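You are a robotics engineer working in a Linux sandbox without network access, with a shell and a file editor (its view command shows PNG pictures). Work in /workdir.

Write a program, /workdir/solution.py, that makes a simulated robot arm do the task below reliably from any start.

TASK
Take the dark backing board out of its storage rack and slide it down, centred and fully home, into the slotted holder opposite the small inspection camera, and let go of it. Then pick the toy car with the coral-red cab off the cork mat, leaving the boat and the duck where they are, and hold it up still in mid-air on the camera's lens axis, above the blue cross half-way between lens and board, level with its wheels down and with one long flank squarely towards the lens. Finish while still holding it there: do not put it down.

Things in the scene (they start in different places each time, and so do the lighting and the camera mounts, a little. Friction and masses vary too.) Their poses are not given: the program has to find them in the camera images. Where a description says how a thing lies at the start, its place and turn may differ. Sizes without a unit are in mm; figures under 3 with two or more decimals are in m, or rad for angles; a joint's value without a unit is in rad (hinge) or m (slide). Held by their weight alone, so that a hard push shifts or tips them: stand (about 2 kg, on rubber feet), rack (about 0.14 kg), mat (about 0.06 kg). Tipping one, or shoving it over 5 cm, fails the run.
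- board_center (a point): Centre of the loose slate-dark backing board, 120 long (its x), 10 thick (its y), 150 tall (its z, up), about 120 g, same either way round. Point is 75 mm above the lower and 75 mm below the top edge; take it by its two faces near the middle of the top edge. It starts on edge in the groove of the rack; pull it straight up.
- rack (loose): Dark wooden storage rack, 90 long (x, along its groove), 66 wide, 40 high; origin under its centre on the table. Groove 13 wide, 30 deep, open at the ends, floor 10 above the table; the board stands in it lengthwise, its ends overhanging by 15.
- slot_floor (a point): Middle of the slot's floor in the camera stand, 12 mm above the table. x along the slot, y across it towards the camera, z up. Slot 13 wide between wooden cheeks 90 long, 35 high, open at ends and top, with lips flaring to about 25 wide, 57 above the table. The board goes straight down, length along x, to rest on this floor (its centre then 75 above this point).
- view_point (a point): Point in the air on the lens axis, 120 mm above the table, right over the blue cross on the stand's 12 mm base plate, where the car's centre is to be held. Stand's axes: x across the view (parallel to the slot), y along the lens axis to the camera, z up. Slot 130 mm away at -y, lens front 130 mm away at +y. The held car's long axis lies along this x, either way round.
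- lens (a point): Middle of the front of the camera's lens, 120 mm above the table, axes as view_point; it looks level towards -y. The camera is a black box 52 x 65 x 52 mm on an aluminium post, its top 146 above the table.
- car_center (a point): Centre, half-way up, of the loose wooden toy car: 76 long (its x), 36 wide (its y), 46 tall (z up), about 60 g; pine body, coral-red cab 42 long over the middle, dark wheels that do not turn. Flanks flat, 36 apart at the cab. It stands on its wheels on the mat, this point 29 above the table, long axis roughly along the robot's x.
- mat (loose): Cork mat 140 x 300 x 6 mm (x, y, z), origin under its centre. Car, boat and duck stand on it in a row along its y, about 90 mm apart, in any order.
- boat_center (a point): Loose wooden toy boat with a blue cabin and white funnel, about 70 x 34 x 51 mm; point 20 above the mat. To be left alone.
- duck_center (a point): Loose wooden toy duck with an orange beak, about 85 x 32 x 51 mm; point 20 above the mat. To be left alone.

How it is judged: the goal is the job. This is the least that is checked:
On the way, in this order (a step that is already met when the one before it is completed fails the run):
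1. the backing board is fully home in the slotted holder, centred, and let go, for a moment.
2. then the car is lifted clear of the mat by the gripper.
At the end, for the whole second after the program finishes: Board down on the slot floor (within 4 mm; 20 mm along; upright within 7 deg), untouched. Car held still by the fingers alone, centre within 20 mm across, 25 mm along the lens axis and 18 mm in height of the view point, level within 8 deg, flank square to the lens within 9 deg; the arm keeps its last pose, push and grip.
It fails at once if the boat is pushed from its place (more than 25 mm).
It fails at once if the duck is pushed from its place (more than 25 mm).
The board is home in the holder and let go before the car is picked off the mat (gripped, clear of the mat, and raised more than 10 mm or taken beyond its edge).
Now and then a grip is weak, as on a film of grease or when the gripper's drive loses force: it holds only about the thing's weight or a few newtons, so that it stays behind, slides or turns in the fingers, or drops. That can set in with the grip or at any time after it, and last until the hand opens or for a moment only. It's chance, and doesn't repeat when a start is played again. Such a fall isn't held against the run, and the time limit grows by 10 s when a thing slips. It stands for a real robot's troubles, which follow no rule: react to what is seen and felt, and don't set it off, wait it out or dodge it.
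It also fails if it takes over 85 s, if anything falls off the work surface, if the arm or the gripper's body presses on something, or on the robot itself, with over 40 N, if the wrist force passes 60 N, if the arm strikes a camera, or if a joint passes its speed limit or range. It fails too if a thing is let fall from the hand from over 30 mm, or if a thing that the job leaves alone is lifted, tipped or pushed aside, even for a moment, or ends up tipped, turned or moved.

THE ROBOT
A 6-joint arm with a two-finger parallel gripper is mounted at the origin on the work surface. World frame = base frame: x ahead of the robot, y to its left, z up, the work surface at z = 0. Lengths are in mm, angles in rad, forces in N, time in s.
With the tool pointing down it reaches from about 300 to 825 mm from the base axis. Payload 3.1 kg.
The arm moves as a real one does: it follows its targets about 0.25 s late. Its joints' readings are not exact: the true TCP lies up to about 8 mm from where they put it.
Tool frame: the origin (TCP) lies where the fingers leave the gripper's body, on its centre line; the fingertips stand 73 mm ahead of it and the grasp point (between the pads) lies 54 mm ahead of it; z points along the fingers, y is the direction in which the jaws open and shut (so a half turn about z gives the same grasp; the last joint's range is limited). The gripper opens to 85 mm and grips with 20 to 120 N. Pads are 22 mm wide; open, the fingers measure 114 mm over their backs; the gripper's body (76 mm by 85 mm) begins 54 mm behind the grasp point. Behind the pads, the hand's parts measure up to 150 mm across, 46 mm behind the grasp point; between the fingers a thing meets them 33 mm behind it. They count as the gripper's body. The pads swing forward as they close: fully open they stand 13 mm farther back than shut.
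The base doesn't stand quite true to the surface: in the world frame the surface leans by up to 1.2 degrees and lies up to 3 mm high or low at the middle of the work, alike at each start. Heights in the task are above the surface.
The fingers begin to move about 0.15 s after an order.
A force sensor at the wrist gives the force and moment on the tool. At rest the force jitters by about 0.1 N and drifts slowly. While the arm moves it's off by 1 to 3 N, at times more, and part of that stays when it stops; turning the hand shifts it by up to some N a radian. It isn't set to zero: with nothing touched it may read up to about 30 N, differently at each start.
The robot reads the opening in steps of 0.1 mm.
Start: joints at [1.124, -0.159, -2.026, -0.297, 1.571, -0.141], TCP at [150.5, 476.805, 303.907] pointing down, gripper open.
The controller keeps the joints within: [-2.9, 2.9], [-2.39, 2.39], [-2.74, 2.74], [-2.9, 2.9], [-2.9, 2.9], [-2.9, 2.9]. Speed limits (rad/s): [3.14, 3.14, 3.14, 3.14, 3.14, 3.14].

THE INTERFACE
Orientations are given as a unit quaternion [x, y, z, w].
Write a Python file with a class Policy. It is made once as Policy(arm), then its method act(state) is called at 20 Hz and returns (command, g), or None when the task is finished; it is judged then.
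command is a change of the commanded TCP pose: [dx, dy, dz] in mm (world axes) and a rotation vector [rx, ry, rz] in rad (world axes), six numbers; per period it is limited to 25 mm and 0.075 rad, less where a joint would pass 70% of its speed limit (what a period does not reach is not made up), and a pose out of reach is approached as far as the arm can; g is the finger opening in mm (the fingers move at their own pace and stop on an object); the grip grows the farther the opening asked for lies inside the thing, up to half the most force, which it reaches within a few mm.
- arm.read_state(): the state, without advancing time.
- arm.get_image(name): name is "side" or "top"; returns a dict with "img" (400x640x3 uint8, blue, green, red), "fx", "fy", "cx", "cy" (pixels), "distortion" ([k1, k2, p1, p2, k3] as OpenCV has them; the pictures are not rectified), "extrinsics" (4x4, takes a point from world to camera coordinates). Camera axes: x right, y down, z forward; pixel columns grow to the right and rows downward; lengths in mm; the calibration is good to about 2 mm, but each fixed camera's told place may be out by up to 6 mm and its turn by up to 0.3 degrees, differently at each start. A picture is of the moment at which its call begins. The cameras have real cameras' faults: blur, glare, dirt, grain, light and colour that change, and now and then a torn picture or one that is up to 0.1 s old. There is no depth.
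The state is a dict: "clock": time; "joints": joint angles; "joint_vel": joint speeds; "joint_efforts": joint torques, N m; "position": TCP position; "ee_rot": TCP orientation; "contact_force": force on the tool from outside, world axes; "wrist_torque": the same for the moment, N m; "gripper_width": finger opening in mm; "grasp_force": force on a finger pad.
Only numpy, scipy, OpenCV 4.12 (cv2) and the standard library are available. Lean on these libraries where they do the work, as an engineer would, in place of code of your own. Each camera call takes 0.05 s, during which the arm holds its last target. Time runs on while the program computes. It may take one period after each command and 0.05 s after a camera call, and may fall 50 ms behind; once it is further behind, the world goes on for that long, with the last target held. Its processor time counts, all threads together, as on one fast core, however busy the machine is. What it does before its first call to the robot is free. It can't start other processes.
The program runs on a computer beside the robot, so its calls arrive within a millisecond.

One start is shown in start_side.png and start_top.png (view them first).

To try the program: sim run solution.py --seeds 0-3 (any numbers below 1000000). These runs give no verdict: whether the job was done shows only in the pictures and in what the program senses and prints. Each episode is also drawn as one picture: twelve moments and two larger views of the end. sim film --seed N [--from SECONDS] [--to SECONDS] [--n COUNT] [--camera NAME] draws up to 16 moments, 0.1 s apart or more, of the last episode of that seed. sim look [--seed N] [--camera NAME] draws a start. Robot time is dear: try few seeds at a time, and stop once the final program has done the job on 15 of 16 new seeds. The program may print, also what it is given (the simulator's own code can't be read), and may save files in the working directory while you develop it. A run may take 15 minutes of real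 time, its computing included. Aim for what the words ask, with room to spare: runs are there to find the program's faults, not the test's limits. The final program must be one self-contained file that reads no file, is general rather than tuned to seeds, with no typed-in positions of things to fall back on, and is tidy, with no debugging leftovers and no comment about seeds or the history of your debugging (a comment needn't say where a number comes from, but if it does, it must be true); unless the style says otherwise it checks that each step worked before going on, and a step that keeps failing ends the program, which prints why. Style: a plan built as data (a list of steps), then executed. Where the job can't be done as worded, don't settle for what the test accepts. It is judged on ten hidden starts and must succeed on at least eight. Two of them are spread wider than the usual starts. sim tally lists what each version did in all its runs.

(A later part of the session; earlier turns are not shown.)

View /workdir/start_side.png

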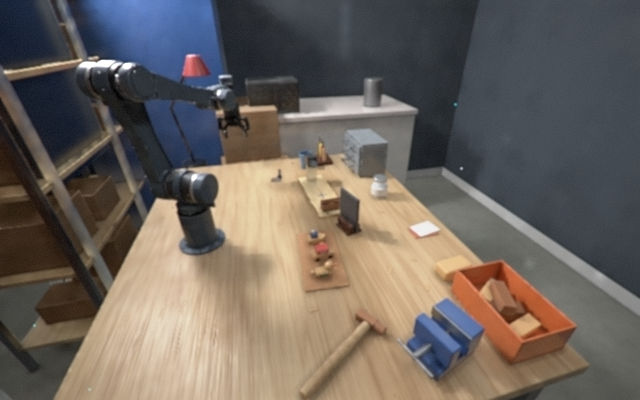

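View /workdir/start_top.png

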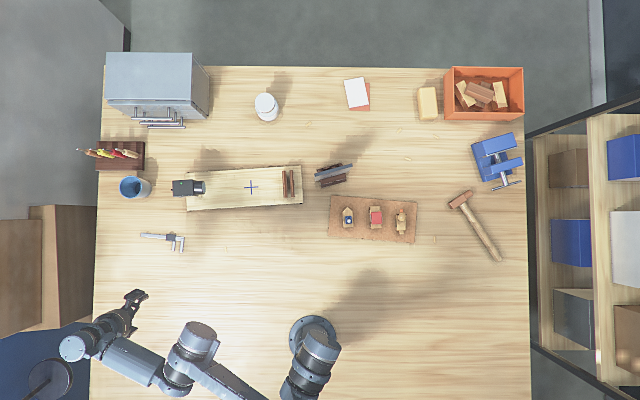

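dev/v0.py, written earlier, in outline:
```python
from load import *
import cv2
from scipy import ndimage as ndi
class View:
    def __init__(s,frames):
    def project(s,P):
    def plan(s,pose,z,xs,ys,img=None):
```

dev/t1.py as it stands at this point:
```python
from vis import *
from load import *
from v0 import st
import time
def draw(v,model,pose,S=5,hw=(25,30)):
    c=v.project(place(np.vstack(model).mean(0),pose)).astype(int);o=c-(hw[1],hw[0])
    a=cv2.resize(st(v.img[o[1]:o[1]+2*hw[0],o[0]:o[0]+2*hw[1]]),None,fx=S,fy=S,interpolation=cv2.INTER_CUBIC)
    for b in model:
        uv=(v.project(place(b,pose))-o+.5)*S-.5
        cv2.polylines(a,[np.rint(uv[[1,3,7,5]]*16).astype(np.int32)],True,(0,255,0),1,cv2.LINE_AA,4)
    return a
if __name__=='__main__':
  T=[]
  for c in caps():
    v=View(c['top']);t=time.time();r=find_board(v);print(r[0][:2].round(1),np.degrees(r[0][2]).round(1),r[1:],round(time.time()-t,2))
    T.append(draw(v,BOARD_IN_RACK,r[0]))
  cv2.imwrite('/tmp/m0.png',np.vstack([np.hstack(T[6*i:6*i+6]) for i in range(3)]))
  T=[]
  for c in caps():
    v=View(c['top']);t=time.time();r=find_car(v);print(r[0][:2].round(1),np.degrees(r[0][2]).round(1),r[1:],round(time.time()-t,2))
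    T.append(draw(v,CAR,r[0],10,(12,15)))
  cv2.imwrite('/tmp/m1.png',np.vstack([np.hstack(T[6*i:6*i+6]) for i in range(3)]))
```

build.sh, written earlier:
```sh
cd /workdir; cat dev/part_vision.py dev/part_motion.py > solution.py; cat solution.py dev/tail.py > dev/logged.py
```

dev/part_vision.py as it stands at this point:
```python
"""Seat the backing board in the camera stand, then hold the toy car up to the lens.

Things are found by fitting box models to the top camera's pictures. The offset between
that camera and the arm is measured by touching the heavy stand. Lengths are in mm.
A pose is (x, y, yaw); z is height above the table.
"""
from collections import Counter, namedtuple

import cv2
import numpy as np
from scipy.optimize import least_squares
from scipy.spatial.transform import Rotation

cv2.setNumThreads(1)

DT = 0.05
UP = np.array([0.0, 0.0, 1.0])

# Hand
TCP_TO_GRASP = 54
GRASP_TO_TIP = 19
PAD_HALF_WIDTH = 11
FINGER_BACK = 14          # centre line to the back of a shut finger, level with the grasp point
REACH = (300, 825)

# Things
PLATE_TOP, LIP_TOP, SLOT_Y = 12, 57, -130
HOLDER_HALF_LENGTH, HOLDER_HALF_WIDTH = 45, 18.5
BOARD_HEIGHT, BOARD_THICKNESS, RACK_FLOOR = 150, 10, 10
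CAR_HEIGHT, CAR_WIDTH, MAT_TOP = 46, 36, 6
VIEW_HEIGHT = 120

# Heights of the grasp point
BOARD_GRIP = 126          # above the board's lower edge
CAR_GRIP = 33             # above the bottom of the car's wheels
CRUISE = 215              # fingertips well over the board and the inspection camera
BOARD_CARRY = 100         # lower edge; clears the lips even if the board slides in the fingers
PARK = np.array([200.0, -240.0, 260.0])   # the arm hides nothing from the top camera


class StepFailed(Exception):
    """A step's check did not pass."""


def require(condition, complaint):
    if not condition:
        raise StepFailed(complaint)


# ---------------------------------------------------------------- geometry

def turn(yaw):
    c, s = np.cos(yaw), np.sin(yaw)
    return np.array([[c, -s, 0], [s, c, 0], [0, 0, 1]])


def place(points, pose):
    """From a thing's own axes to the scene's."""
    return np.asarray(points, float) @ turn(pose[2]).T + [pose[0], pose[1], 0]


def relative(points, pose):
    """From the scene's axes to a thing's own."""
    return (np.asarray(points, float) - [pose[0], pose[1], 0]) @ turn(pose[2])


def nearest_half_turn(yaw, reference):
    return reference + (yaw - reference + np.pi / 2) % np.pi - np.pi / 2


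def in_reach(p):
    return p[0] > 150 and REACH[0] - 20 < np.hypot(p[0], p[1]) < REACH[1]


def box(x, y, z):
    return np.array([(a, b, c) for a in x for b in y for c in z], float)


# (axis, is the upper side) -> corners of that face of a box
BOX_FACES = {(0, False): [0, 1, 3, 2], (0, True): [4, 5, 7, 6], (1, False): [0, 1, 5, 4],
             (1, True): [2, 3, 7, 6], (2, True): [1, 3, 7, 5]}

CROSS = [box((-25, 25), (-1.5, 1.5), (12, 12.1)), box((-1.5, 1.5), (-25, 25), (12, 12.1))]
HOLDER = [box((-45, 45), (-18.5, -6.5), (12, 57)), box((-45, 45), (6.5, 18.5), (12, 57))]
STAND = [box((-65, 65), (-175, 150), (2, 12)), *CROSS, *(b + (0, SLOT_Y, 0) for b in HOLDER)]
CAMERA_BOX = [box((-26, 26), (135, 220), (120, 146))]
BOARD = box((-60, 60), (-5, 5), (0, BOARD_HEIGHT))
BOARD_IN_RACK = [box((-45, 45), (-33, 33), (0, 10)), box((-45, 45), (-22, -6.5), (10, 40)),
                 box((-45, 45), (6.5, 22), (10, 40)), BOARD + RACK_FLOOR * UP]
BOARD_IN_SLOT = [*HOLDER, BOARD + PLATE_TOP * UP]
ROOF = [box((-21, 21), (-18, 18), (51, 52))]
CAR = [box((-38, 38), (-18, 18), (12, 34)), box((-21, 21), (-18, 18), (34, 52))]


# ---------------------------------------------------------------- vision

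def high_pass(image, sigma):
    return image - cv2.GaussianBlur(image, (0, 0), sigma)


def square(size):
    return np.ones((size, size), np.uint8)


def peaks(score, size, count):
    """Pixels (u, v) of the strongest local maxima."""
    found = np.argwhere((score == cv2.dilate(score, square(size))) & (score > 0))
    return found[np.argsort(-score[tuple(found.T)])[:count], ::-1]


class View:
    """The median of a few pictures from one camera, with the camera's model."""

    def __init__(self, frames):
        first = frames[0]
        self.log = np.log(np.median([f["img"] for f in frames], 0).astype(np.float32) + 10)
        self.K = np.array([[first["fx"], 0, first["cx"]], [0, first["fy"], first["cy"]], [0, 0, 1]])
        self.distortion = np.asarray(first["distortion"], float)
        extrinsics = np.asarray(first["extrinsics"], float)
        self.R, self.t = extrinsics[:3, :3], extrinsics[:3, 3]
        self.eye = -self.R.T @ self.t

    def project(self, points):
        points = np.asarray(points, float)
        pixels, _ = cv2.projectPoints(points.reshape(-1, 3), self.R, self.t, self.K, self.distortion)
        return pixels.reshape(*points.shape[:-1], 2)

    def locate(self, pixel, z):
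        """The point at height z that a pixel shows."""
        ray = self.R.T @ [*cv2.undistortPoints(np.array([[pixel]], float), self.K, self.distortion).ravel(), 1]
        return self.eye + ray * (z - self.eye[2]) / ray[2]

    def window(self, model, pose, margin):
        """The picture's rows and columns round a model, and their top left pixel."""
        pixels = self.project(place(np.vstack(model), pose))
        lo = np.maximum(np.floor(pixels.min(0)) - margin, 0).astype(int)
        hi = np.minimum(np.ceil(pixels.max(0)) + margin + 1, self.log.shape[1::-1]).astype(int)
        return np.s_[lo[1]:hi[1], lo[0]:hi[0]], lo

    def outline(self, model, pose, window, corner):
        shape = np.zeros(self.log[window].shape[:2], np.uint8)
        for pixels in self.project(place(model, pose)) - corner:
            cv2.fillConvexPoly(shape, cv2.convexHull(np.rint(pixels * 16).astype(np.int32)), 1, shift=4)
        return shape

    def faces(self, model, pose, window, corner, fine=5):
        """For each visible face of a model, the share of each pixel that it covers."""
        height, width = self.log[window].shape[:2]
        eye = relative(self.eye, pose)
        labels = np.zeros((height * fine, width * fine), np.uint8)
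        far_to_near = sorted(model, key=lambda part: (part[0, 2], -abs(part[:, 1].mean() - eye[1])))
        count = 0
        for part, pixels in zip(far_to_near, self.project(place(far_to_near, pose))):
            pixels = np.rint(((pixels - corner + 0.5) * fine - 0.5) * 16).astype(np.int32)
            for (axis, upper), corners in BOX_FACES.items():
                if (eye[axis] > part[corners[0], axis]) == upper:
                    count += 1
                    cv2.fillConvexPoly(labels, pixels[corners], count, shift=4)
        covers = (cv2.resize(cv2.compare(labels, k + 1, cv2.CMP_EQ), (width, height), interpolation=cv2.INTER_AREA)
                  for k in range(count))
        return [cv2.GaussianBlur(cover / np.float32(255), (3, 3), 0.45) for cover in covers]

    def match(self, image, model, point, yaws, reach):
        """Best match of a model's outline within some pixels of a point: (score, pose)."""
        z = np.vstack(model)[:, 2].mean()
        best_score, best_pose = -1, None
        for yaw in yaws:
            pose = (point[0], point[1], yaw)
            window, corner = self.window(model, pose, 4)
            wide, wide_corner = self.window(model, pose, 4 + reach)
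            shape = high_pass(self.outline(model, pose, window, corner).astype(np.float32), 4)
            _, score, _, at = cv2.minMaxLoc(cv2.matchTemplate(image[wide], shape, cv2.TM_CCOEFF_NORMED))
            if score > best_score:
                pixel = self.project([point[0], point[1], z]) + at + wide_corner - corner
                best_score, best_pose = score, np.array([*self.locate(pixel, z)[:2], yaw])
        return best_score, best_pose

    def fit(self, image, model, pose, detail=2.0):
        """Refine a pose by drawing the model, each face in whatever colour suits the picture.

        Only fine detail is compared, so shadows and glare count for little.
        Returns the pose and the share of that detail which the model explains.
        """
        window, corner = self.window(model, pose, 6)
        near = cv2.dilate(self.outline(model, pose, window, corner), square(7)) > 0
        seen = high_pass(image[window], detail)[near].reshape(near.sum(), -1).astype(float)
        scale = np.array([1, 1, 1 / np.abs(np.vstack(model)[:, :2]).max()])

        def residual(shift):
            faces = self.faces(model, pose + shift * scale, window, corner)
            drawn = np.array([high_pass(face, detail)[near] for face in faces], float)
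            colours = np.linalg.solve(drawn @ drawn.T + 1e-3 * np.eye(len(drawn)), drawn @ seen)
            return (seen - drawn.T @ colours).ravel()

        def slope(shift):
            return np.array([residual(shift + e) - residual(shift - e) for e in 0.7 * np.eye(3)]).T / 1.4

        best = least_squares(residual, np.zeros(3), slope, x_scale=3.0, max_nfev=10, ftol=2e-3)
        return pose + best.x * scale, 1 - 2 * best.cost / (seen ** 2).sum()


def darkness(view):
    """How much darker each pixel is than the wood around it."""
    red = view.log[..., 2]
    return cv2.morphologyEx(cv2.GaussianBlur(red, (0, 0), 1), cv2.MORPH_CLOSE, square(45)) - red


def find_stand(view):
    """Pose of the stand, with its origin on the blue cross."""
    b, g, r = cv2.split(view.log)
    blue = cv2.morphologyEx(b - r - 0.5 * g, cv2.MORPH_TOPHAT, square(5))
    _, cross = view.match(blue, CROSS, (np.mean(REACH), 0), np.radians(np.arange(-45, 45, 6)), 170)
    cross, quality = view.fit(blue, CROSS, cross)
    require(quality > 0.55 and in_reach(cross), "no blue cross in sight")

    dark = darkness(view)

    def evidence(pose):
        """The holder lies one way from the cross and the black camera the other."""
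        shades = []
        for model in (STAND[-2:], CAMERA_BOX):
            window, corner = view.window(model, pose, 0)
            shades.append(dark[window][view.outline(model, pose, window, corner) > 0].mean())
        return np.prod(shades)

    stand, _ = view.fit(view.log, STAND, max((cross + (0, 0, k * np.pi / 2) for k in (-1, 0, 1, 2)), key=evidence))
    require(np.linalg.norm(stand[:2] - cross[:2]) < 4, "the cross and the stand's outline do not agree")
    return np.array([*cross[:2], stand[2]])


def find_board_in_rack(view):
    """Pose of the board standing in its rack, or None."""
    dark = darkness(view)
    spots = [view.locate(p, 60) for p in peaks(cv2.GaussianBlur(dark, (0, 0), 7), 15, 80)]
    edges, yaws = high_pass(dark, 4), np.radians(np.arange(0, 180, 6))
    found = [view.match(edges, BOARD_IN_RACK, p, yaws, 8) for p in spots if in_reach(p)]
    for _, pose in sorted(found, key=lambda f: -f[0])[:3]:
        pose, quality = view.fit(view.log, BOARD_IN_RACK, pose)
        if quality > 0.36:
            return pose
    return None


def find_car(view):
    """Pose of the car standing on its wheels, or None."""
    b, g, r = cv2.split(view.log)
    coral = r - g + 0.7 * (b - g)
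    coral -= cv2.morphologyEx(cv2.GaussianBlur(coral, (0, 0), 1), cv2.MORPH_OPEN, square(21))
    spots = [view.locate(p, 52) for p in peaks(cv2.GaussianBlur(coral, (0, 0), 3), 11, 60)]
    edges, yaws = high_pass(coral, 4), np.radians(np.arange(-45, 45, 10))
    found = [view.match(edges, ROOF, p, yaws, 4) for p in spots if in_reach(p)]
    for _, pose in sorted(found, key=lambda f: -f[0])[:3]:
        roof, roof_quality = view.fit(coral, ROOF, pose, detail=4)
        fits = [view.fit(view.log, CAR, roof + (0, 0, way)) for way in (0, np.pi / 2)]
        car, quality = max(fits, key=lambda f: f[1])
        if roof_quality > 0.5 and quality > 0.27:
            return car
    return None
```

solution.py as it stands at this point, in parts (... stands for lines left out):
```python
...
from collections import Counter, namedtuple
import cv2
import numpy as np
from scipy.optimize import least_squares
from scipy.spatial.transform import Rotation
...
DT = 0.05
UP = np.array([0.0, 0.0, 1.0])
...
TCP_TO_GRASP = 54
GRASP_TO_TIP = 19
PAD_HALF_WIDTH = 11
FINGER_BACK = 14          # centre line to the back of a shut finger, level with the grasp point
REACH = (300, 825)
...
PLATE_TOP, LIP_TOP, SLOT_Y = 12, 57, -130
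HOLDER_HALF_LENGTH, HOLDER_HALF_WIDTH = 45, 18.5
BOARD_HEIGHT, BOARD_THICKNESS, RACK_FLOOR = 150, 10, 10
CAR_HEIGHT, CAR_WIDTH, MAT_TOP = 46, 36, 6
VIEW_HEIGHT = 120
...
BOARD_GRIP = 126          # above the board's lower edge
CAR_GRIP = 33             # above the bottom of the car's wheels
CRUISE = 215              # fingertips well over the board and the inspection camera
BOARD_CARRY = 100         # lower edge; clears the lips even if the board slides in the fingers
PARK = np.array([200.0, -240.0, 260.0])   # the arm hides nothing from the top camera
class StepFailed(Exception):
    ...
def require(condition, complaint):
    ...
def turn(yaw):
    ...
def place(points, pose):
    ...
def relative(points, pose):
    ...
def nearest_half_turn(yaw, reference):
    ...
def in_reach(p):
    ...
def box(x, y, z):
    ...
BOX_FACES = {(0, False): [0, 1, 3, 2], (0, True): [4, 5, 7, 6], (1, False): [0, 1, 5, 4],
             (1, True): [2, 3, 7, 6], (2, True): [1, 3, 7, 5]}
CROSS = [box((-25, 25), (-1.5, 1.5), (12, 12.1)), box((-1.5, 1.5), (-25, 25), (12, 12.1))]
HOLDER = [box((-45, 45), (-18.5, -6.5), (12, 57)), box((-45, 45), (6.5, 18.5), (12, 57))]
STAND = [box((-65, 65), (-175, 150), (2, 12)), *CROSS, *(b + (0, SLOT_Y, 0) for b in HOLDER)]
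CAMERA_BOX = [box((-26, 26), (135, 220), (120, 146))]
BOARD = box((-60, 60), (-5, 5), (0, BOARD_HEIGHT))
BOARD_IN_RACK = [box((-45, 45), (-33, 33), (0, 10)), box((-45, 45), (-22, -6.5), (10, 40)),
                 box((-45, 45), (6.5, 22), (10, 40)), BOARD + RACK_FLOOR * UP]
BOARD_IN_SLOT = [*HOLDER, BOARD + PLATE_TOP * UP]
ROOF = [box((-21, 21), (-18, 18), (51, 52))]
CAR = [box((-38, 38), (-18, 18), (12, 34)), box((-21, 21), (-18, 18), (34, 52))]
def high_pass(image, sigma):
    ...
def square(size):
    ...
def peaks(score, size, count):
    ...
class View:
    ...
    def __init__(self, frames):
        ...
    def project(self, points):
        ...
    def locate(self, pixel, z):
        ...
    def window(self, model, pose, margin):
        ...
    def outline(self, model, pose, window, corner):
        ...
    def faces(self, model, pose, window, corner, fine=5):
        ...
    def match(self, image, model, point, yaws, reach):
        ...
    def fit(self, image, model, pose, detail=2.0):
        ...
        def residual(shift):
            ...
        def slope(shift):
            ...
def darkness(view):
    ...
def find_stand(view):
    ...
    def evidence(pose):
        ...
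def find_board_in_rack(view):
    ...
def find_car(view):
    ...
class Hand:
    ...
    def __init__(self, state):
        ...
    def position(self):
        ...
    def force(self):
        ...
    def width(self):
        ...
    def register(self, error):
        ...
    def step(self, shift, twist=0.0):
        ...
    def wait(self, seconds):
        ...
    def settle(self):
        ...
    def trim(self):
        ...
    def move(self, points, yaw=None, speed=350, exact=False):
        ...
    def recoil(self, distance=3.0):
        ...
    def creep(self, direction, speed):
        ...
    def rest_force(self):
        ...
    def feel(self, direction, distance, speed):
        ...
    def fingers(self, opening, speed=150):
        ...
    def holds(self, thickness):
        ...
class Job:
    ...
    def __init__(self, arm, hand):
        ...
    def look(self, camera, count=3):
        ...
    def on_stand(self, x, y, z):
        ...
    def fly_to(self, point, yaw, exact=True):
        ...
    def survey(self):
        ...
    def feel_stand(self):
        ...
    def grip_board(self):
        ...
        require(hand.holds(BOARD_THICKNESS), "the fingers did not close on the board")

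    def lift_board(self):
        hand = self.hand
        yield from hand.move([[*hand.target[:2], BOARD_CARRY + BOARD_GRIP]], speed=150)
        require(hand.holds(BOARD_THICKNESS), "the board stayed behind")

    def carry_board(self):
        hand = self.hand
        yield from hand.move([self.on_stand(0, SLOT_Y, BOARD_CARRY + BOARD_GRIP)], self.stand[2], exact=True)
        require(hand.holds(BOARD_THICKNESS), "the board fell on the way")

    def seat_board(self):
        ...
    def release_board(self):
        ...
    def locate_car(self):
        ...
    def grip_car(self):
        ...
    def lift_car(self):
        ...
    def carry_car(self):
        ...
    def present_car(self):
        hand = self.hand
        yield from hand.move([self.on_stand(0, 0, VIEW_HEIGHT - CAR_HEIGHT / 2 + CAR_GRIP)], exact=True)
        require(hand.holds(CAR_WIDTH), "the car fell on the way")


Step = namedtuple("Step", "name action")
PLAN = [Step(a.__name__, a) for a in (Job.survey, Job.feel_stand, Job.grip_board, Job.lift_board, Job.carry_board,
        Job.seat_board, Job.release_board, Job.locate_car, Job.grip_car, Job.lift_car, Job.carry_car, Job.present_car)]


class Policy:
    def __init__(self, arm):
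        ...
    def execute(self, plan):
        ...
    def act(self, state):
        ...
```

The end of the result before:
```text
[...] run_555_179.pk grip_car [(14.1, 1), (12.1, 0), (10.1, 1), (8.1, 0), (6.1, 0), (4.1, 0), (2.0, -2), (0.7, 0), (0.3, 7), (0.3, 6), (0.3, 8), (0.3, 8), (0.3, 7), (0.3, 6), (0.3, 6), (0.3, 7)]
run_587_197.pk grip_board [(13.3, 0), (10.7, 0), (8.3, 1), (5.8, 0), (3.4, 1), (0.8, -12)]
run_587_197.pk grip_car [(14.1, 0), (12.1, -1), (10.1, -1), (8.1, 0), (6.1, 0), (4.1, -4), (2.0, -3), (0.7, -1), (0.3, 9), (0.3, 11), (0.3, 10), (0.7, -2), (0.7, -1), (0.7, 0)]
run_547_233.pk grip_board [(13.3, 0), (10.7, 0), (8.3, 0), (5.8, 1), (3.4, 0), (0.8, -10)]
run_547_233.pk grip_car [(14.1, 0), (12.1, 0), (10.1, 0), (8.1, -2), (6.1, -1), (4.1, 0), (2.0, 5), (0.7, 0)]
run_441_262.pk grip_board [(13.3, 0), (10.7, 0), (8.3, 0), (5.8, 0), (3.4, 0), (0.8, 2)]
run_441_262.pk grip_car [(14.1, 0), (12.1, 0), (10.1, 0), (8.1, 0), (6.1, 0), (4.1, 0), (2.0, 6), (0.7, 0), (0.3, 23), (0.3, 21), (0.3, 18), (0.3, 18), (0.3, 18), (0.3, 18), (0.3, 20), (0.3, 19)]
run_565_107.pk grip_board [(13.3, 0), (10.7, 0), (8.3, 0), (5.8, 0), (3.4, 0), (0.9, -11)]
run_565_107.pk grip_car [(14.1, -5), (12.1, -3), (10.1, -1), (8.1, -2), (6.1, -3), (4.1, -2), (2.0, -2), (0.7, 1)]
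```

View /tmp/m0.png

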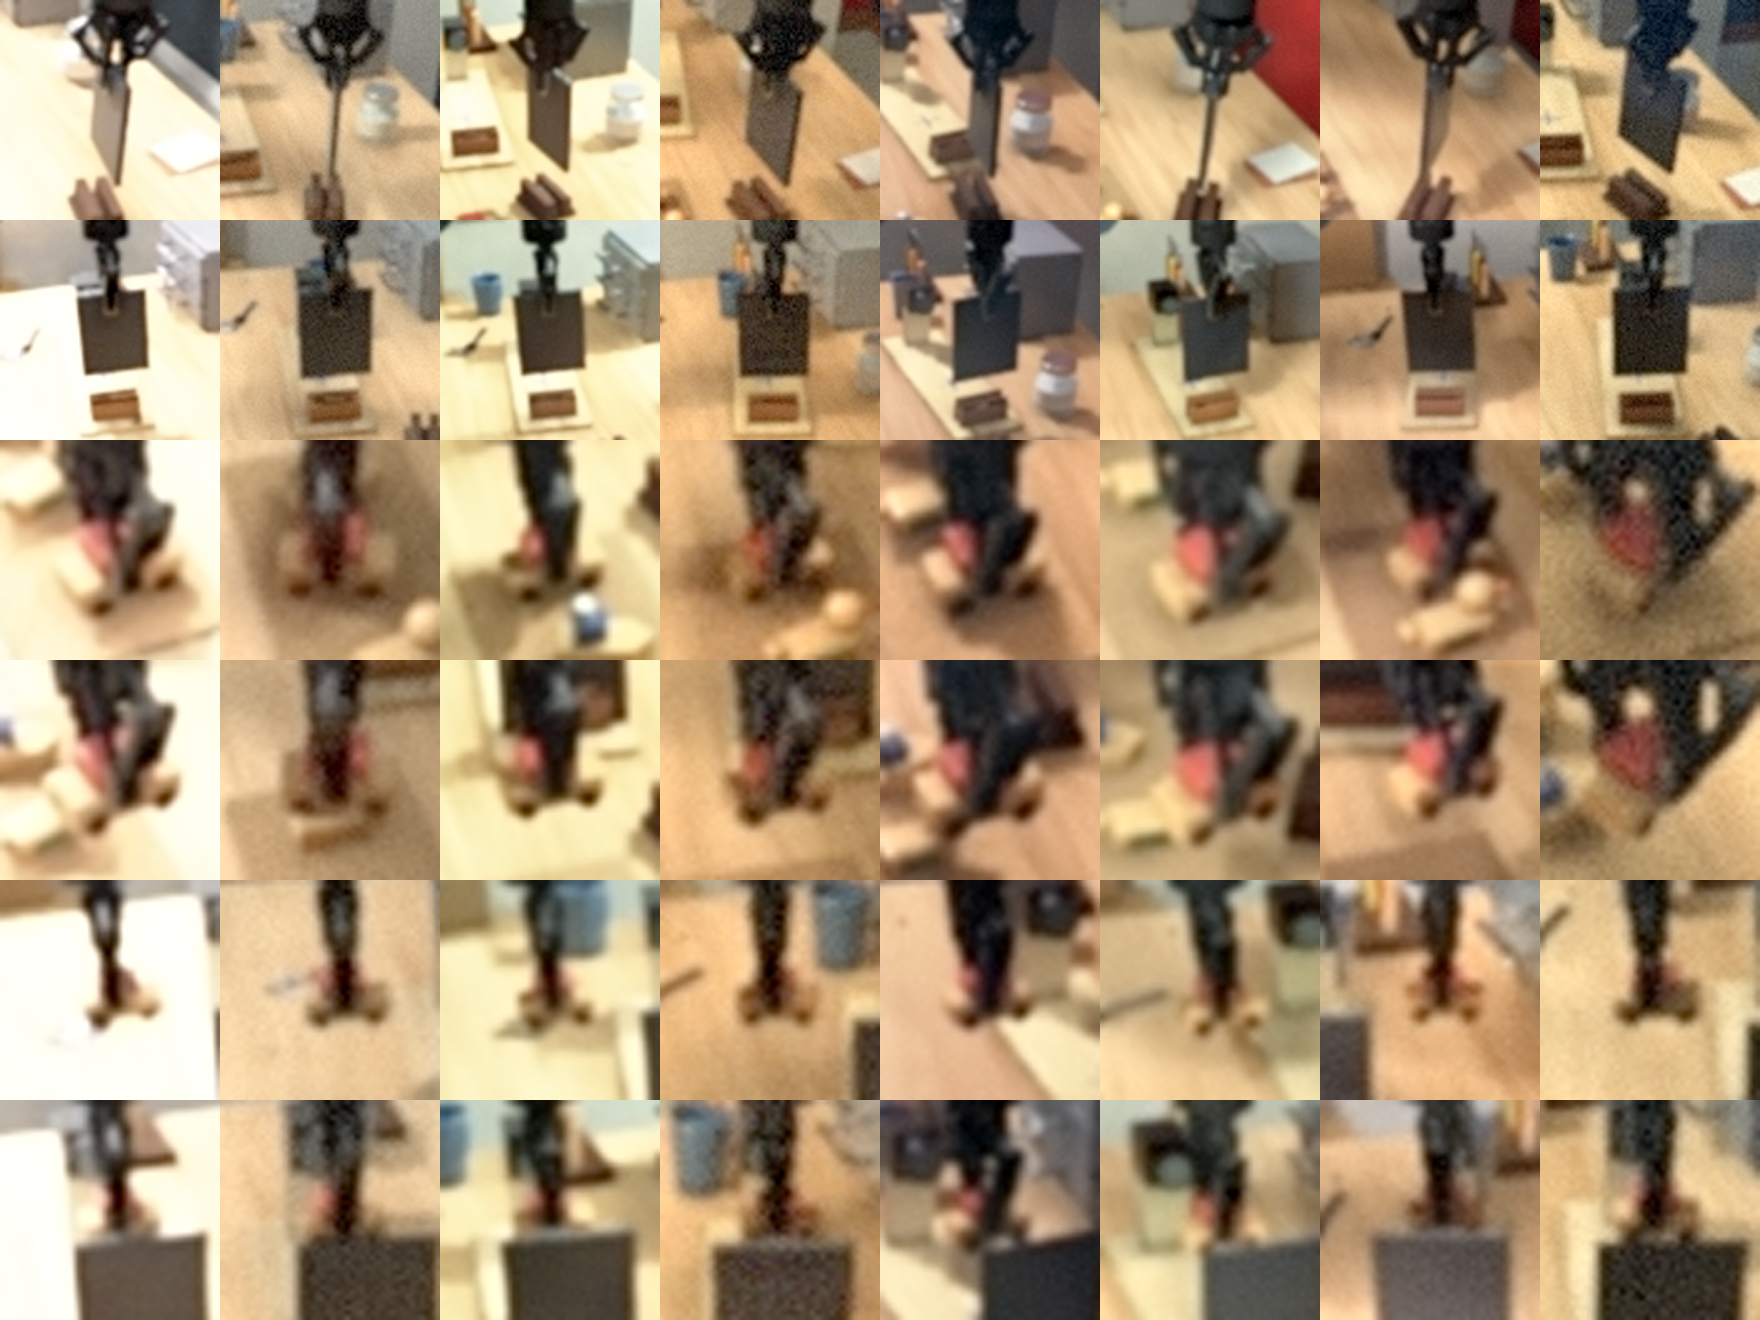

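```bash
cd /workdir/dev; cat > t4.py <<'E'
import sys,glob,pickle;sys.path.insert(0,'/workdir')
from solution import *
from v0 import st
from t1 import draw
def upright(v,img,origin,yaw,xs,zs):
    X,Z=np.meshgrid(xs,zs);P=np.stack([X,0*X,Z],-1)@turn(yaw).T+origin
    return cv2.remap(img,v.project(P).astype(np.float32),None,cv2.INTER_LINEAR)
A=[];B=[];T=[];Cc=[]
for n in sys.argv[1:]:
    L=pickle.load(open(n,'rb'));P={(p['tag'],p['camera']):p for p in L['pics']};S=L['stand']
    v=View(P['locate_car','side']['frames'])
    B.append(upright(v,v.log,place((0,-135,0),S),S[2],np.arange(-110,110),np.arange(200,-20,-1)))
    p=P['carry_car','side'];v=View(p['frames'])
    A.append(upright(v,v.log,p['pos']+turn(S[2])@(0,-19,0),S[2],np.arange(-55,55,.5),np.arange(45,-65,-.5)))
    v=View(P['locate_car','top']['frames']);slot=np.r_[place((0,-130,0),S)[:2],S[2]]
    o=[]
    for m in (BOARD_IN_SLOT[-1:],BOARD_IN_SLOT,HOLDER):
        q,k=v.fit(v.log,m,slot);o+=[relative([*q[:2],0],slot)[:2].round(1),round(np.degrees(q[2]-S[2]),1),round(k,2)]
    print(n,*o)
    v.img=np.exp(v.log);T.append(cv2.resize(draw(v,BOARD_IN_SLOT,slot,5,(28,28)),(220,220)))
f=lambda A:np.hstack([st(np.exp(a)) for a in A])
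m=np.vstack([f(A),f(B),np.hstack(T)])
cv2.imwrite('/tmp/m0.png',m)
E
python3 t4.py $(ls -tr run_*.pk | tail -8)
```

View /tmp/m0.png

```text
run_498_232.pk [-2.6  0.1] -2.1 0.08 [ 3.5 -2.4] -1.0 0.5 [-0.6 -2.1] 0.4 0.45
run_486_156.pk [ 2.9 -2. ] -0.5 0.16 [ 2.1 -2. ] -0.4 0.35 [ 1.3 -0.3] -0.2 0.27
run_505_262.pk [-2.4  3.7] 0.7 0.22 [-0.3 -2.8] 0.0 0.43 [-1.4 -1.8] 0.3 0.52
run_555_179.pk [0. 0.] 0.0 0.12 [ 1.  -2.2] 0.2 0.4 [-0.3 -1.3] 0.4 0.35
run_587_197.pk [ 1.7 -1. ] -2.8 0.18 [ 0.7 -1.9] -0.8 0.45 [-1.8 -1.7] 0.0 0.43
run_547_233.pk [ 0.  -0.2] 0.0 0.16 [-0.6 -2.5] -1.2 0.42 [-1.1 -2.3] -0.1 0.38
run_441_262.pk [ 5.6 -4.1] -0.3 0.42 [ 1.5 -3.7] -0.3 0.52 [ 0.5 -1.3] 0.0 0.51
run_565_107.pk [0.2 1.1] -1.1 0.12 [-0.1 -0.1] -0.1 0.36 [-1.1 -0.9] 0.1 0.49
```

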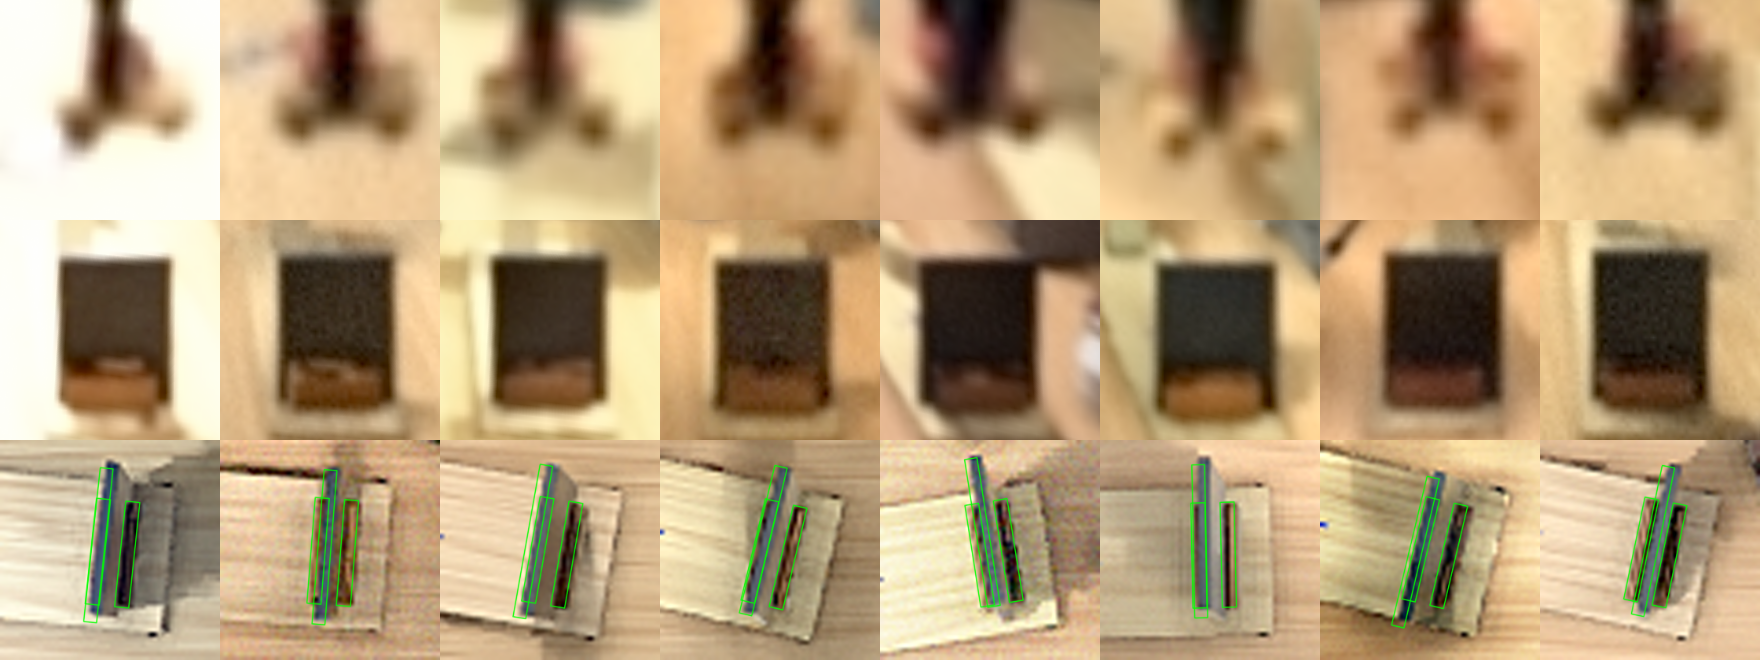

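```bash
cd /workdir/dev; python3 - <<'E'
s=open('part_vision.py').read()
a=s.index('    def outline(');b=s.index('    def faces(')
s=s[:a]+'''    def canvas(self, window, fine):
        return np.zeros(np.multiply(self.log[window].shape[:2], fine), np.uint8)

    def vertices(self, model, pose, corner, fine):
        """Box corners on a canvas with `fine` points to a pixel, in sixteenths for OpenCV's drawing."""
        pixels = self.project(place(model, pose)) - corner
        return np.rint(((pixels + 0.5) * fine - 0.5) * 16).astype(np.int32)

    def outline(self, model, pose, window, corner, fine=1):
        shape = self.canvas(window, fine)
        for vertices in self.vertices(model, pose, corner, fine):
            cv2.fillConvexPoly(shape, cv2.convexHull(vertices), 1, shift=4)
        return shape

'''+s[b:]
s=s.replace('''        height, width = self.log[window].shape[:2]
        eye = relative(self.eye, pose)
        labels = np.zeros((height * fine, width * fine), np.uint8)
''','''        eye = relative(self.eye, pose)
        labels = self.canvas(window, fine)
''').replace('''        for part, pixels in zip(far_to_near, self.project(place(far_to_near, pose))):
            pixels = np.rint(((pixels - corner + 0.5) * fine - 0.5) * 16).astype(np.int32)
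''','''        for part, vertices in zip(far_to_near, self.vertices(far_to_near, pose, corner, fine)):
''').replace('pixels[corners], count','vertices[corners], count').replace('''        covers = (cv2.resize(cv2.compare(labels, k + 1, cv2.CMP_EQ), (width, height), interpolation=cv2.INTER_AREA)
''','''        size = self.log[window].shape[1::-1]
        covers = (cv2.resize(cv2.compare(labels, k + 1, cv2.CMP_EQ), size, interpolation=cv2.INTER_AREA)
''')
s=s.replace('''(seen ** 2).sum()

''','''(seen ** 2).sum()

    def sight(self, model, pose, reach, tilts=(0.0,), fine=4):
        """Find a dark thing that may have shifted and tilted in the upright plane along its x axis."""
        centre = np.vstack(model).mean(0)
        tilted = [(model - centre) @ Rotation.from_euler("y", tilt).as_matrix().T + centre for tilt in tilts]
        window, corner = self.window(np.vstack(tilted), pose, 4)
        wide, wide_corner = self.window(np.vstack(tilted), pose, 4 + reach)
        dark = cv2.resize(high_pass(-self.log.mean(2), 3)[wide], None, fx=fine, fy=fine, interpolation=cv2.INTER_CUBIC)
        found = []
        for tilt, shape in zip(tilts, tilted):
            shape = self.outline(shape, pose, window, corner, fine).astype(np.float32)
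            shape = high_pass(cv2.GaussianBlur(shape, (0, 0), 1.2 * fine), 3 * fine)
            _, score, _, at = cv2.minMaxLoc(cv2.matchTemplate(dark, shape, cv2.TM_CCOEFF_NORMED))
            found.append((score, tilt, at))
        score, tilt, at = max(found)
        origin, along, up = self.project(place(centre + [(0, 0, 0), (1, 0, 0), UP], pose))
        shift = np.linalg.solve(np.column_stack([along - origin, up - origin]), np.divide(at, fine) + wide_corner - corner)
        return Sighting(*shift, tilt, score)

''',1)
s=s.replace('class View:','Sighting = namedtuple("Sighting", "along up tilt score")\n\n\nclass View:')
s=s.replace('BOARD_IN_SLOT = [*HOLDER, BOARD + PLATE_TOP * UP]\n','')
open('part_vision.py','w').write(s)
E
sh build.sh; cat > t5.py <<'E'
import sys,glob,pickle,time;sys.path.insert(0,'/workdir')
from solution import *
f=lambda s,h=None:'(%5.1f %5.1f %5.1f %.2f)'%(s.along-(h.along if h else 0),s.up-(h.up if h else 0),np.degrees(s.tilt),s.score)
for n in sys.argv[1:]:
    L=pickle.load(open(n,'rb'));P={(p['tag'],p['camera']):p for p in L['pics']};S=L['stand'];slot=np.r_[place((0,-130,0),S)[:2],S[2]]
    p=P['carry_board','side'];v=View(p['frames']);t=time.time()
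    h=v.sight(HOLDER,slot,6);b=v.sight([BOARD+(p['pos'][2]-126)*UP],slot,12,np.radians(np.arange(-12,13,2)))
    o=[f(h),f(b,h),round(time.time()-t,2)]
    if ('locate_car','side') in P:
        v=View(P['locate_car','side']['frames']);o+=[f(v.sight([BOARD+12*UP],slot,12,np.radians(np.arange(-12,13,2))),h)]
        p=P['carry_car','side'];v=View(p['frames']);z=p['pos'][2]-33
        for wb,r in((23,7),(23,9)):
            W=[box((x-r,x+r),(-19,-17),(z+9-r,z+9+r)) for x in(-wb,wb)]
            o+=[f(v.sight(W,(*p['pos'][:2],S[2]),6,np.radians(np.arange(-24,25,2))),h)]
        W+=[box((-11,11),(-28,-18),(z+16,z+60))]
        o+=[f(v.sight(W,(*p['pos'][:2],S[2]),6,np.radians(np.arange(-24,25,2))),h)]
    print(n[4:11],*o)
E
python3 t5.py $(ls -tr run_*.pk)
```

```text
497_159 ( -1.1  -5.9   0.0 0.64) (  7.0   0.1   0.0 0.55) 0.21
479_272 ( -3.4   0.1   0.0 0.69) (  5.1 -11.8   0.0 0.46) 0.21
483_69. ( -4.0  -8.1   0.0 0.69) (  2.1  -1.1  -2.0 0.61) 0.22
468_250 ( 10.5 -17.3   0.0 0.62) (  1.7  -0.5  -2.0 0.56) 0.21
498_232 ( -0.2  -3.8   0.0 0.62) (  4.4   4.5   0.0 0.48) 0.21 (  5.4  -1.7   0.0 0.63) ( 20.3  24.3  24.0 0.37) ( 21.4  24.2  24.0 0.38) (  5.3  10.8  -8.0 0.65)
486_156 (  3.2   0.9   0.0 0.62) (  0.9  -2.3  -2.0 0.61) 0.21 (  3.1  -2.6   0.0 0.70) (  4.6   5.8   0.0 0.39) (  5.7   6.9   0.0 0.33) (  3.6   8.2  -2.0 0.74)
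505_262 ( -4.5   1.8   0.0 0.63) (  3.5   0.6  -2.0 0.64) 0.21 (  4.5  -3.1   0.0 0.74) (  4.6  -0.5  -6.0 0.45) (  4.6  -0.5  -4.0 0.43) (  2.6   2.2  -4.0 0.63)
555_179 (  0.0  -2.5   0.0 0.71) (  1.1  -2.0   0.0 0.60) 0.21 (  3.3  -4.8   0.0 0.72) (  4.7   6.3   0.0 0.34) ( 17.8  20.1  24.0 0.33) (  2.5  10.1  -2.0 0.62)
587_197 (-14.5  -2.0   0.0 0.69) (  5.4  -1.1   0.0 0.58) 0.21 (  5.2  -3.5   0.0 0.73) (  8.8   9.2  -2.0 0.52) ( 10.0  10.2   0.0 0.50) (  7.7   9.3  -4.0 0.64)
547_233 (  1.2  -9.4   0.0 0.73) (  5.6  -2.1  -2.0 0.55) 0.21 (  5.8  -1.9   0.0 0.79) ( 24.9  35.9  -2.0 0.32) (-22.9  38.3   8.0 0.33) (  1.9   3.8   0.0 0.50)
441_262 (  8.1   5.2   0.0 0.69) (  4.7  -5.3   0.0 0.61) 0.2 (  4.0  -6.5   0.0 0.84) (  3.7   2.6  -2.0 0.41) (  3.7   2.6   2.0 0.33) (  1.2   6.4  -6.0 0.59)
565_107 ( -3.2   2.6   0.0 0.73) (  3.1  -0.4  -2.0 0.66) 0.21 (  4.2  -2.6   0.0 0.73) (  8.8   9.4  -2.0 0.49) (  9.8  10.6   0.0 0.48) (  5.6   9.4  -6.0 0.66)
```

```bash
cd /workdir/dev; cat > t6.py <<'E'
import sys,glob,pickle,time;sys.path.insert(0,'/workdir')
from solution import *
from v0 import st
def pic(v,h,model,pose,slot):
    o,a,u=v.project(place([(0,0,30),(1,0,30),(0,0,31)],slot));sh=(a-o)*h.along+(u-o)*h.up
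    c=(v.project(place(np.vstack(model).mean(0),pose))+sh).astype(int)-16;S=7
    a=cv2.resize(st(np.exp(v.log[c[1]:c[1]+32,c[0]:c[0]+32])),None,fx=S,fy=S,interpolation=cv2.INTER_CUBIC)
    for b in model:
        uv=(v.project(place(b,pose))+sh-c+.5)*S-.5
        cv2.polylines(a,[np.rint(uv[[0,1,5,4]]*16).astype(np.int32)],True,(0,255,0),1,cv2.LINE_AA,4)
    return a
cols=[]
for n in sys.argv[1:]:
    L=pickle.load(open(n,'rb'));P={(p['tag'],p['camera']):p for p in L['pics']};S=L['stand'];slot=np.r_[place((0,-130,0),S)[:2],S[2]]
    p=P['carry_board','side'];v=View(p['frames']);h=v.sight(HOLDER,slot,6)
    r=[pic(v,h,HOLDER,slot,slot)]
    z=P['grip_car','side']['pos'][2]-33
    M=[box((-38,38),(-18,18),(0,46))]
    r+=[pic(View(P['locate_car','side']['frames']),h,[b+z*UP for b in M],L['car'],slot)]
    for t in('grip_car','lift_car','carry_car','present_car'):
        p=P[t,'side'];r+=[pic(View(p['frames']),h,[b+(p['pos'][2]-33)*UP for b in M],(*p['pos'][:2],p['yaw']),slot)]
    cols.append(np.vstack(r))
cv2.imwrite('/tmp/m0.png',np.hstack(cols))
E
python3 t6.py $(ls -tr run_*.pk|tail -8)
```

View /tmp/m0.png

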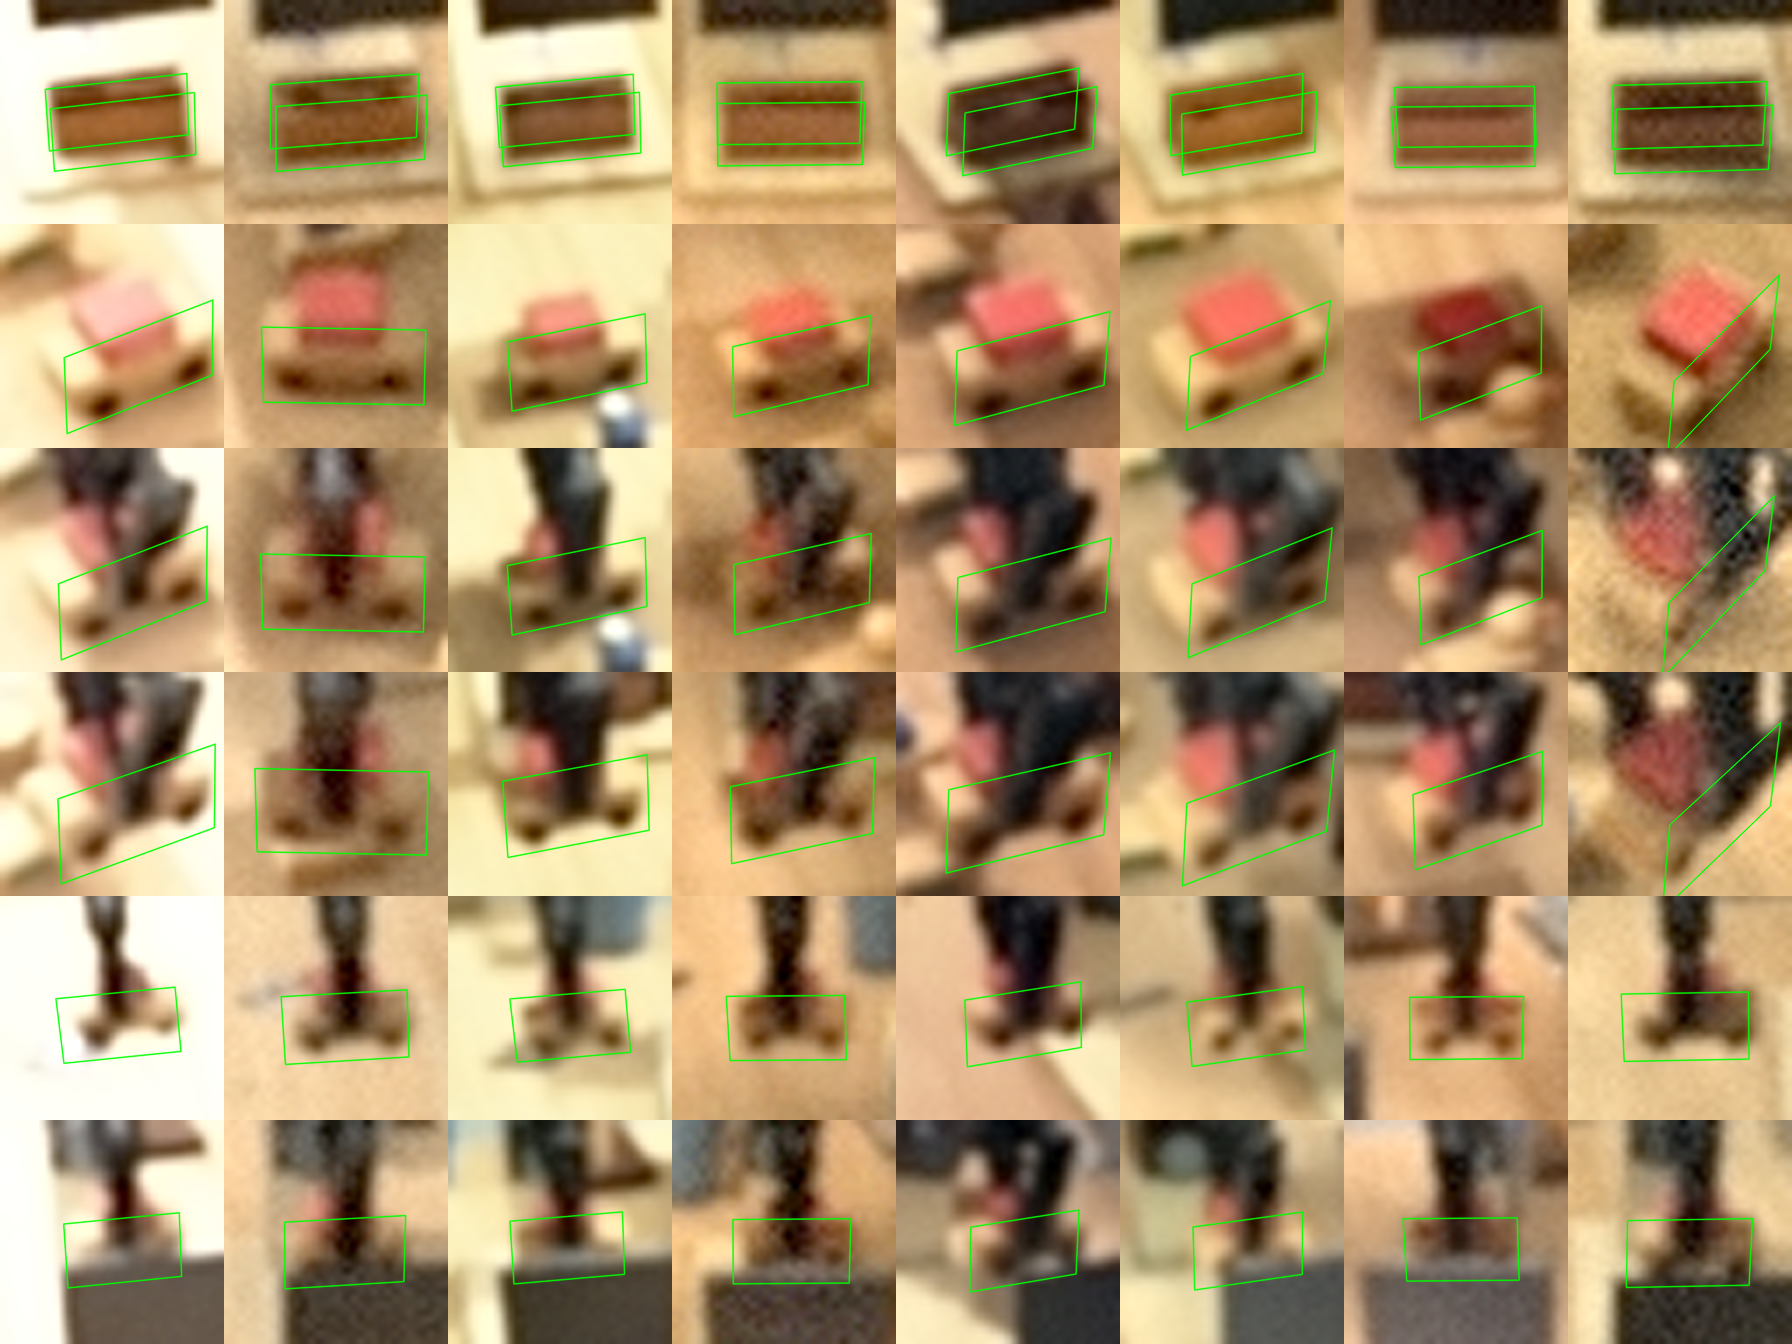

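```bash
cd /workdir/dev; cat > t7.py <<'E'
import sys,glob,pickle,time,itertools;sys.path.insert(0,'/workdir')
from solution import *
np.set_printoptions(precision=1,suppress=True,linewidth=220)
def sight(self, model, pose, reach, tilts=(0.0,), gam=1,hp=3,bl=1.2,ch=None,fine=4,norm=0):
    centre = np.vstack(model).mean(0)
    tilted = [(model - centre) @ Rotation.from_euler("y", tilt).as_matrix().T + centre for tilt in tilts]
    window, corner = self.window(np.vstack(tilted), pose, 3)
    wide, wide_corner = self.window(np.vstack(tilted), pose, 3 + reach)
    g=self.log.mean(2) if ch is None else self.log[...,ch]
    if gam: g=np.exp(g*gam)
    d=high_pass(-g,hp)
    if norm==1: d=cv2.morphologyEx(cv2.GaussianBlur(g,(0,0),.6),cv2.MORPH_BLACKHAT,cv2.getStructuringElement(cv2.MORPH_ELLIPSE,(7,7)))
    if norm==2:
        from scipy.ndimage import gaussian_filter as G
        xx,yy,xy=[G(g,hp,order=o) for o in((0,2),(2,0),(1,1))]
        d=np.maximum((xx+yy)/2-np.hypot((xx-yy)/2,xy),0)
    dark = cv2.resize(d[wide], None, fx=fine, fy=fine, interpolation=cv2.INTER_CUBIC)
    found = []
    for tilt, shape in zip(tilts, tilted):
        shape = self.outline(shape, pose, window, corner, fine).astype(np.float32)
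        shape = cv2.GaussianBlur(shape, (0, 0), bl * fine)
        if not norm: shape = high_pass(shape, hp * fine)
        _, score, _, at = cv2.minMaxLoc(cv2.matchTemplate(dark, shape, cv2.TM_CCOEFF_NORMED))
        found.append((score, tilt, at))
    score, tilt, at = max(found)
    origin, along, up = self.project(place(centre + [(0, 0, 0), (1, 0, 0), UP], pose))
    shift = np.linalg.solve(np.column_stack([along - origin, up - origin]), np.divide(at, fine) + wide_corner - corner)
    return np.array([*shift, np.degrees(tilt), 100*score])
D=[]
for n in sys.argv[1:]:
    L=pickle.load(open(n,'rb'));P={(p['tag'],p['camera']):p for p in L['pics']};S=L['stand'];slot=np.r_[place((0,-130,0),S)[:2],S[2]]
    gap=min(t[2][2] for t in L['ticks'] if t[0]=='seat_board')-138
    D.append((S,slot,gap,{k[0]:(View(p['frames']),p['pos']) for k,p in P.items() if k[1]=='side'}))
T=np.radians(np.arange(-12,13,2))
for gam,hp in itertools.product((0,1,2),(2,3)):
    A=[];B=[]
    for S,slot,gap,V in D:
        v,p=V['carry_board'];h=sight(v,HOLDER,slot,6,gam=gam,hp=hp);h0=h*(1,1,0,0)
        A.append(sight(v,[BOARD+(p[2]-126-gap)*UP],slot,12,T,gam=gam,hp=hp)-h0)
        if 'locate_car' in V: B.append(sight(V['locate_car'][0],[BOARD+12*UP],slot,12,T,gam=gam,hp=hp)-h0)
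    print(gam,hp,'hover',np.mean(A,0),np.std(A,0),'seated',np.mean(B,0),np.std(B,0))
for gam,hp,norm,r in [(g,h,n,r) for g in (0,1) for h,n in ((2,0),(1.5,0),(2,1),(1.3,2),(1.7,2)) for r in (5,)]:
    A=[]
    for S,slot,gap,V in D[4:]:
        h0=sight(V['carry_board'][0],HOLDER,slot,6,gam=1)*(1,1,0,0)
        v,p=V['carry_car'];z=p[2]-33
        W=[box((x-r,x+r),(-19,-17),(z+12-r,z+12+r)) for x in(-23,23)]
        A.append(sight(v,W,(*p[:2],S[2]),7,np.radians(np.arange(-24,25,2)),gam=gam,hp=hp,norm=norm,bl=.8)-h0)
    A=np.array(A);print(gam,hp,norm,r,A[:,1],A[:,2],A[:,3])
E
python3 t7.py $(ls -tr run_*.pk)
```

```text
0 2 hover [ 3.8  3.8 -0.7 52. ] [1.7 4.1 1.2 6.8] seated [ 4.6 -3.8  0.  68.1] [0.9 1.4 0.  8.4]
0 3 hover [ 3.8  3.4 -1.  60.2] [1.7 2.6 1.  5.4] seated [ 4.7 -3.4  0.  73.8] [0.8 1.3 0.  6.1]
1 2 hover [ 3.9  3.  -1.2 60.9] [1.6 2.5 1.  6.2] seated [ 5.  -3.7  0.  72.8] [1.1 0.9 0.  6.3]
1 3 hover [ 3.7  3.1 -1.  65.9] [1.6 1.9 1.  5.4] seated [ 4.8 -3.1  0.  76.3] [0.9 1.1 0.  4.4]
2 2 hover [ 3.7  2.4 -1.3 63.3] [1.5 2.3 0.9 6.1] seated [ 4.9 -3.1  0.  72.2] [1.1 1.2 0.  4.6]
2 3 hover [ 3.5  2.5 -1.  66.3] [1.6 1.9 1.  5.8] seated [ 4.7 -2.4  0.  74.5] [0.9 0.9 0.  3.3]
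0 2 0 5 [ 5.4  2.2 -3.2  2.5  5.5  0.7 -0.1  4.6] [-6.  0. -6.  0. -2.  0.  0.  0.] [49.1 54.6 58.  53.1 60.8 55.  63.2 55.4]
0 1.5 0 5 [ 5.4  2.2 -3.2  2.5  4.3  0.7 -0.   3.3] [-6.  0. -6.  0. -2.  0. -2.  2.] [51.1 57.9 59.  57.2 63.  60.3 66.8 57.1]
0 2 1 5 [ 5.4 13.3 -3.2  2.5  6.7 -0.6 -1.4  4.5] [ -2. -20.  -4.   0.  -2.   2.   0.   0.] [42.4 34.8 47.6 33.3 68.1 44.3 49.8 55.1]
0 1.3 2 5 [ 5.5  3.4 -1.9  3.8  4.3  0.7 -0.1  4.6] [-4. -2. -6.  0. -2.  0. -2.  2.] [63.7 61.3 80.9 59.7 77.8 65.8 58.3 64.3]
0 1.7 2 5 [33.8 10.9 -3.2 19.2  4.3 -1.5  8.  19.6] [  4. -20.  -6.   0.  -2.   2. -22.   2.] [44.1 57.4 73.  53.1 68.1 46.3 55.5 55.4]
1 2 0 5 [ 5.5  2.2 -3.2  2.5  4.3  0.7 -0.1  3.3] [-6.  0. -8.  0. -2.  0.  0.  0.] [60.  63.1 54.  58.2 57.  58.6 64.7 56.1]
1 1.5 0 5 [ 5.5  2.2 -3.2  2.5  4.3  2.  -0.1  3.3] [-6.  0. -6.  0.  0.  0.  0.  0.] [61.1 63.9 52.9 60.7 57.7 63.8 67.4 56. ]
1 2 1 5 [ 6.6  3.4 -4.5  2.5  6.7 -0.6 -1.4  4.5] [-6.  0. -6. -4. -2.  2.  0.  0.] [63.9 60.8 57.9 58.2 72.1 55.6 60.7 67. ]
1 1.3 2 5 [ 5.5  3.4 -3.2  3.8  4.3  0.7 -0.1  4.6] [-4.  0. -8.  0. -2. -2. -2. -2.] [79.6 77.1 80.9 70.1 84.2 67.  63.6 76.5]
1 1.7 2 5 [ 6.8  4.6 -3.2  6.3  4.3 -1.5 17.1  5.8] [-4. -2. -8.  6.  0.  2.  0. -2.] [63.8 67.2 77.2 57.8 79.7 48.2 55.9 67.7]
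```

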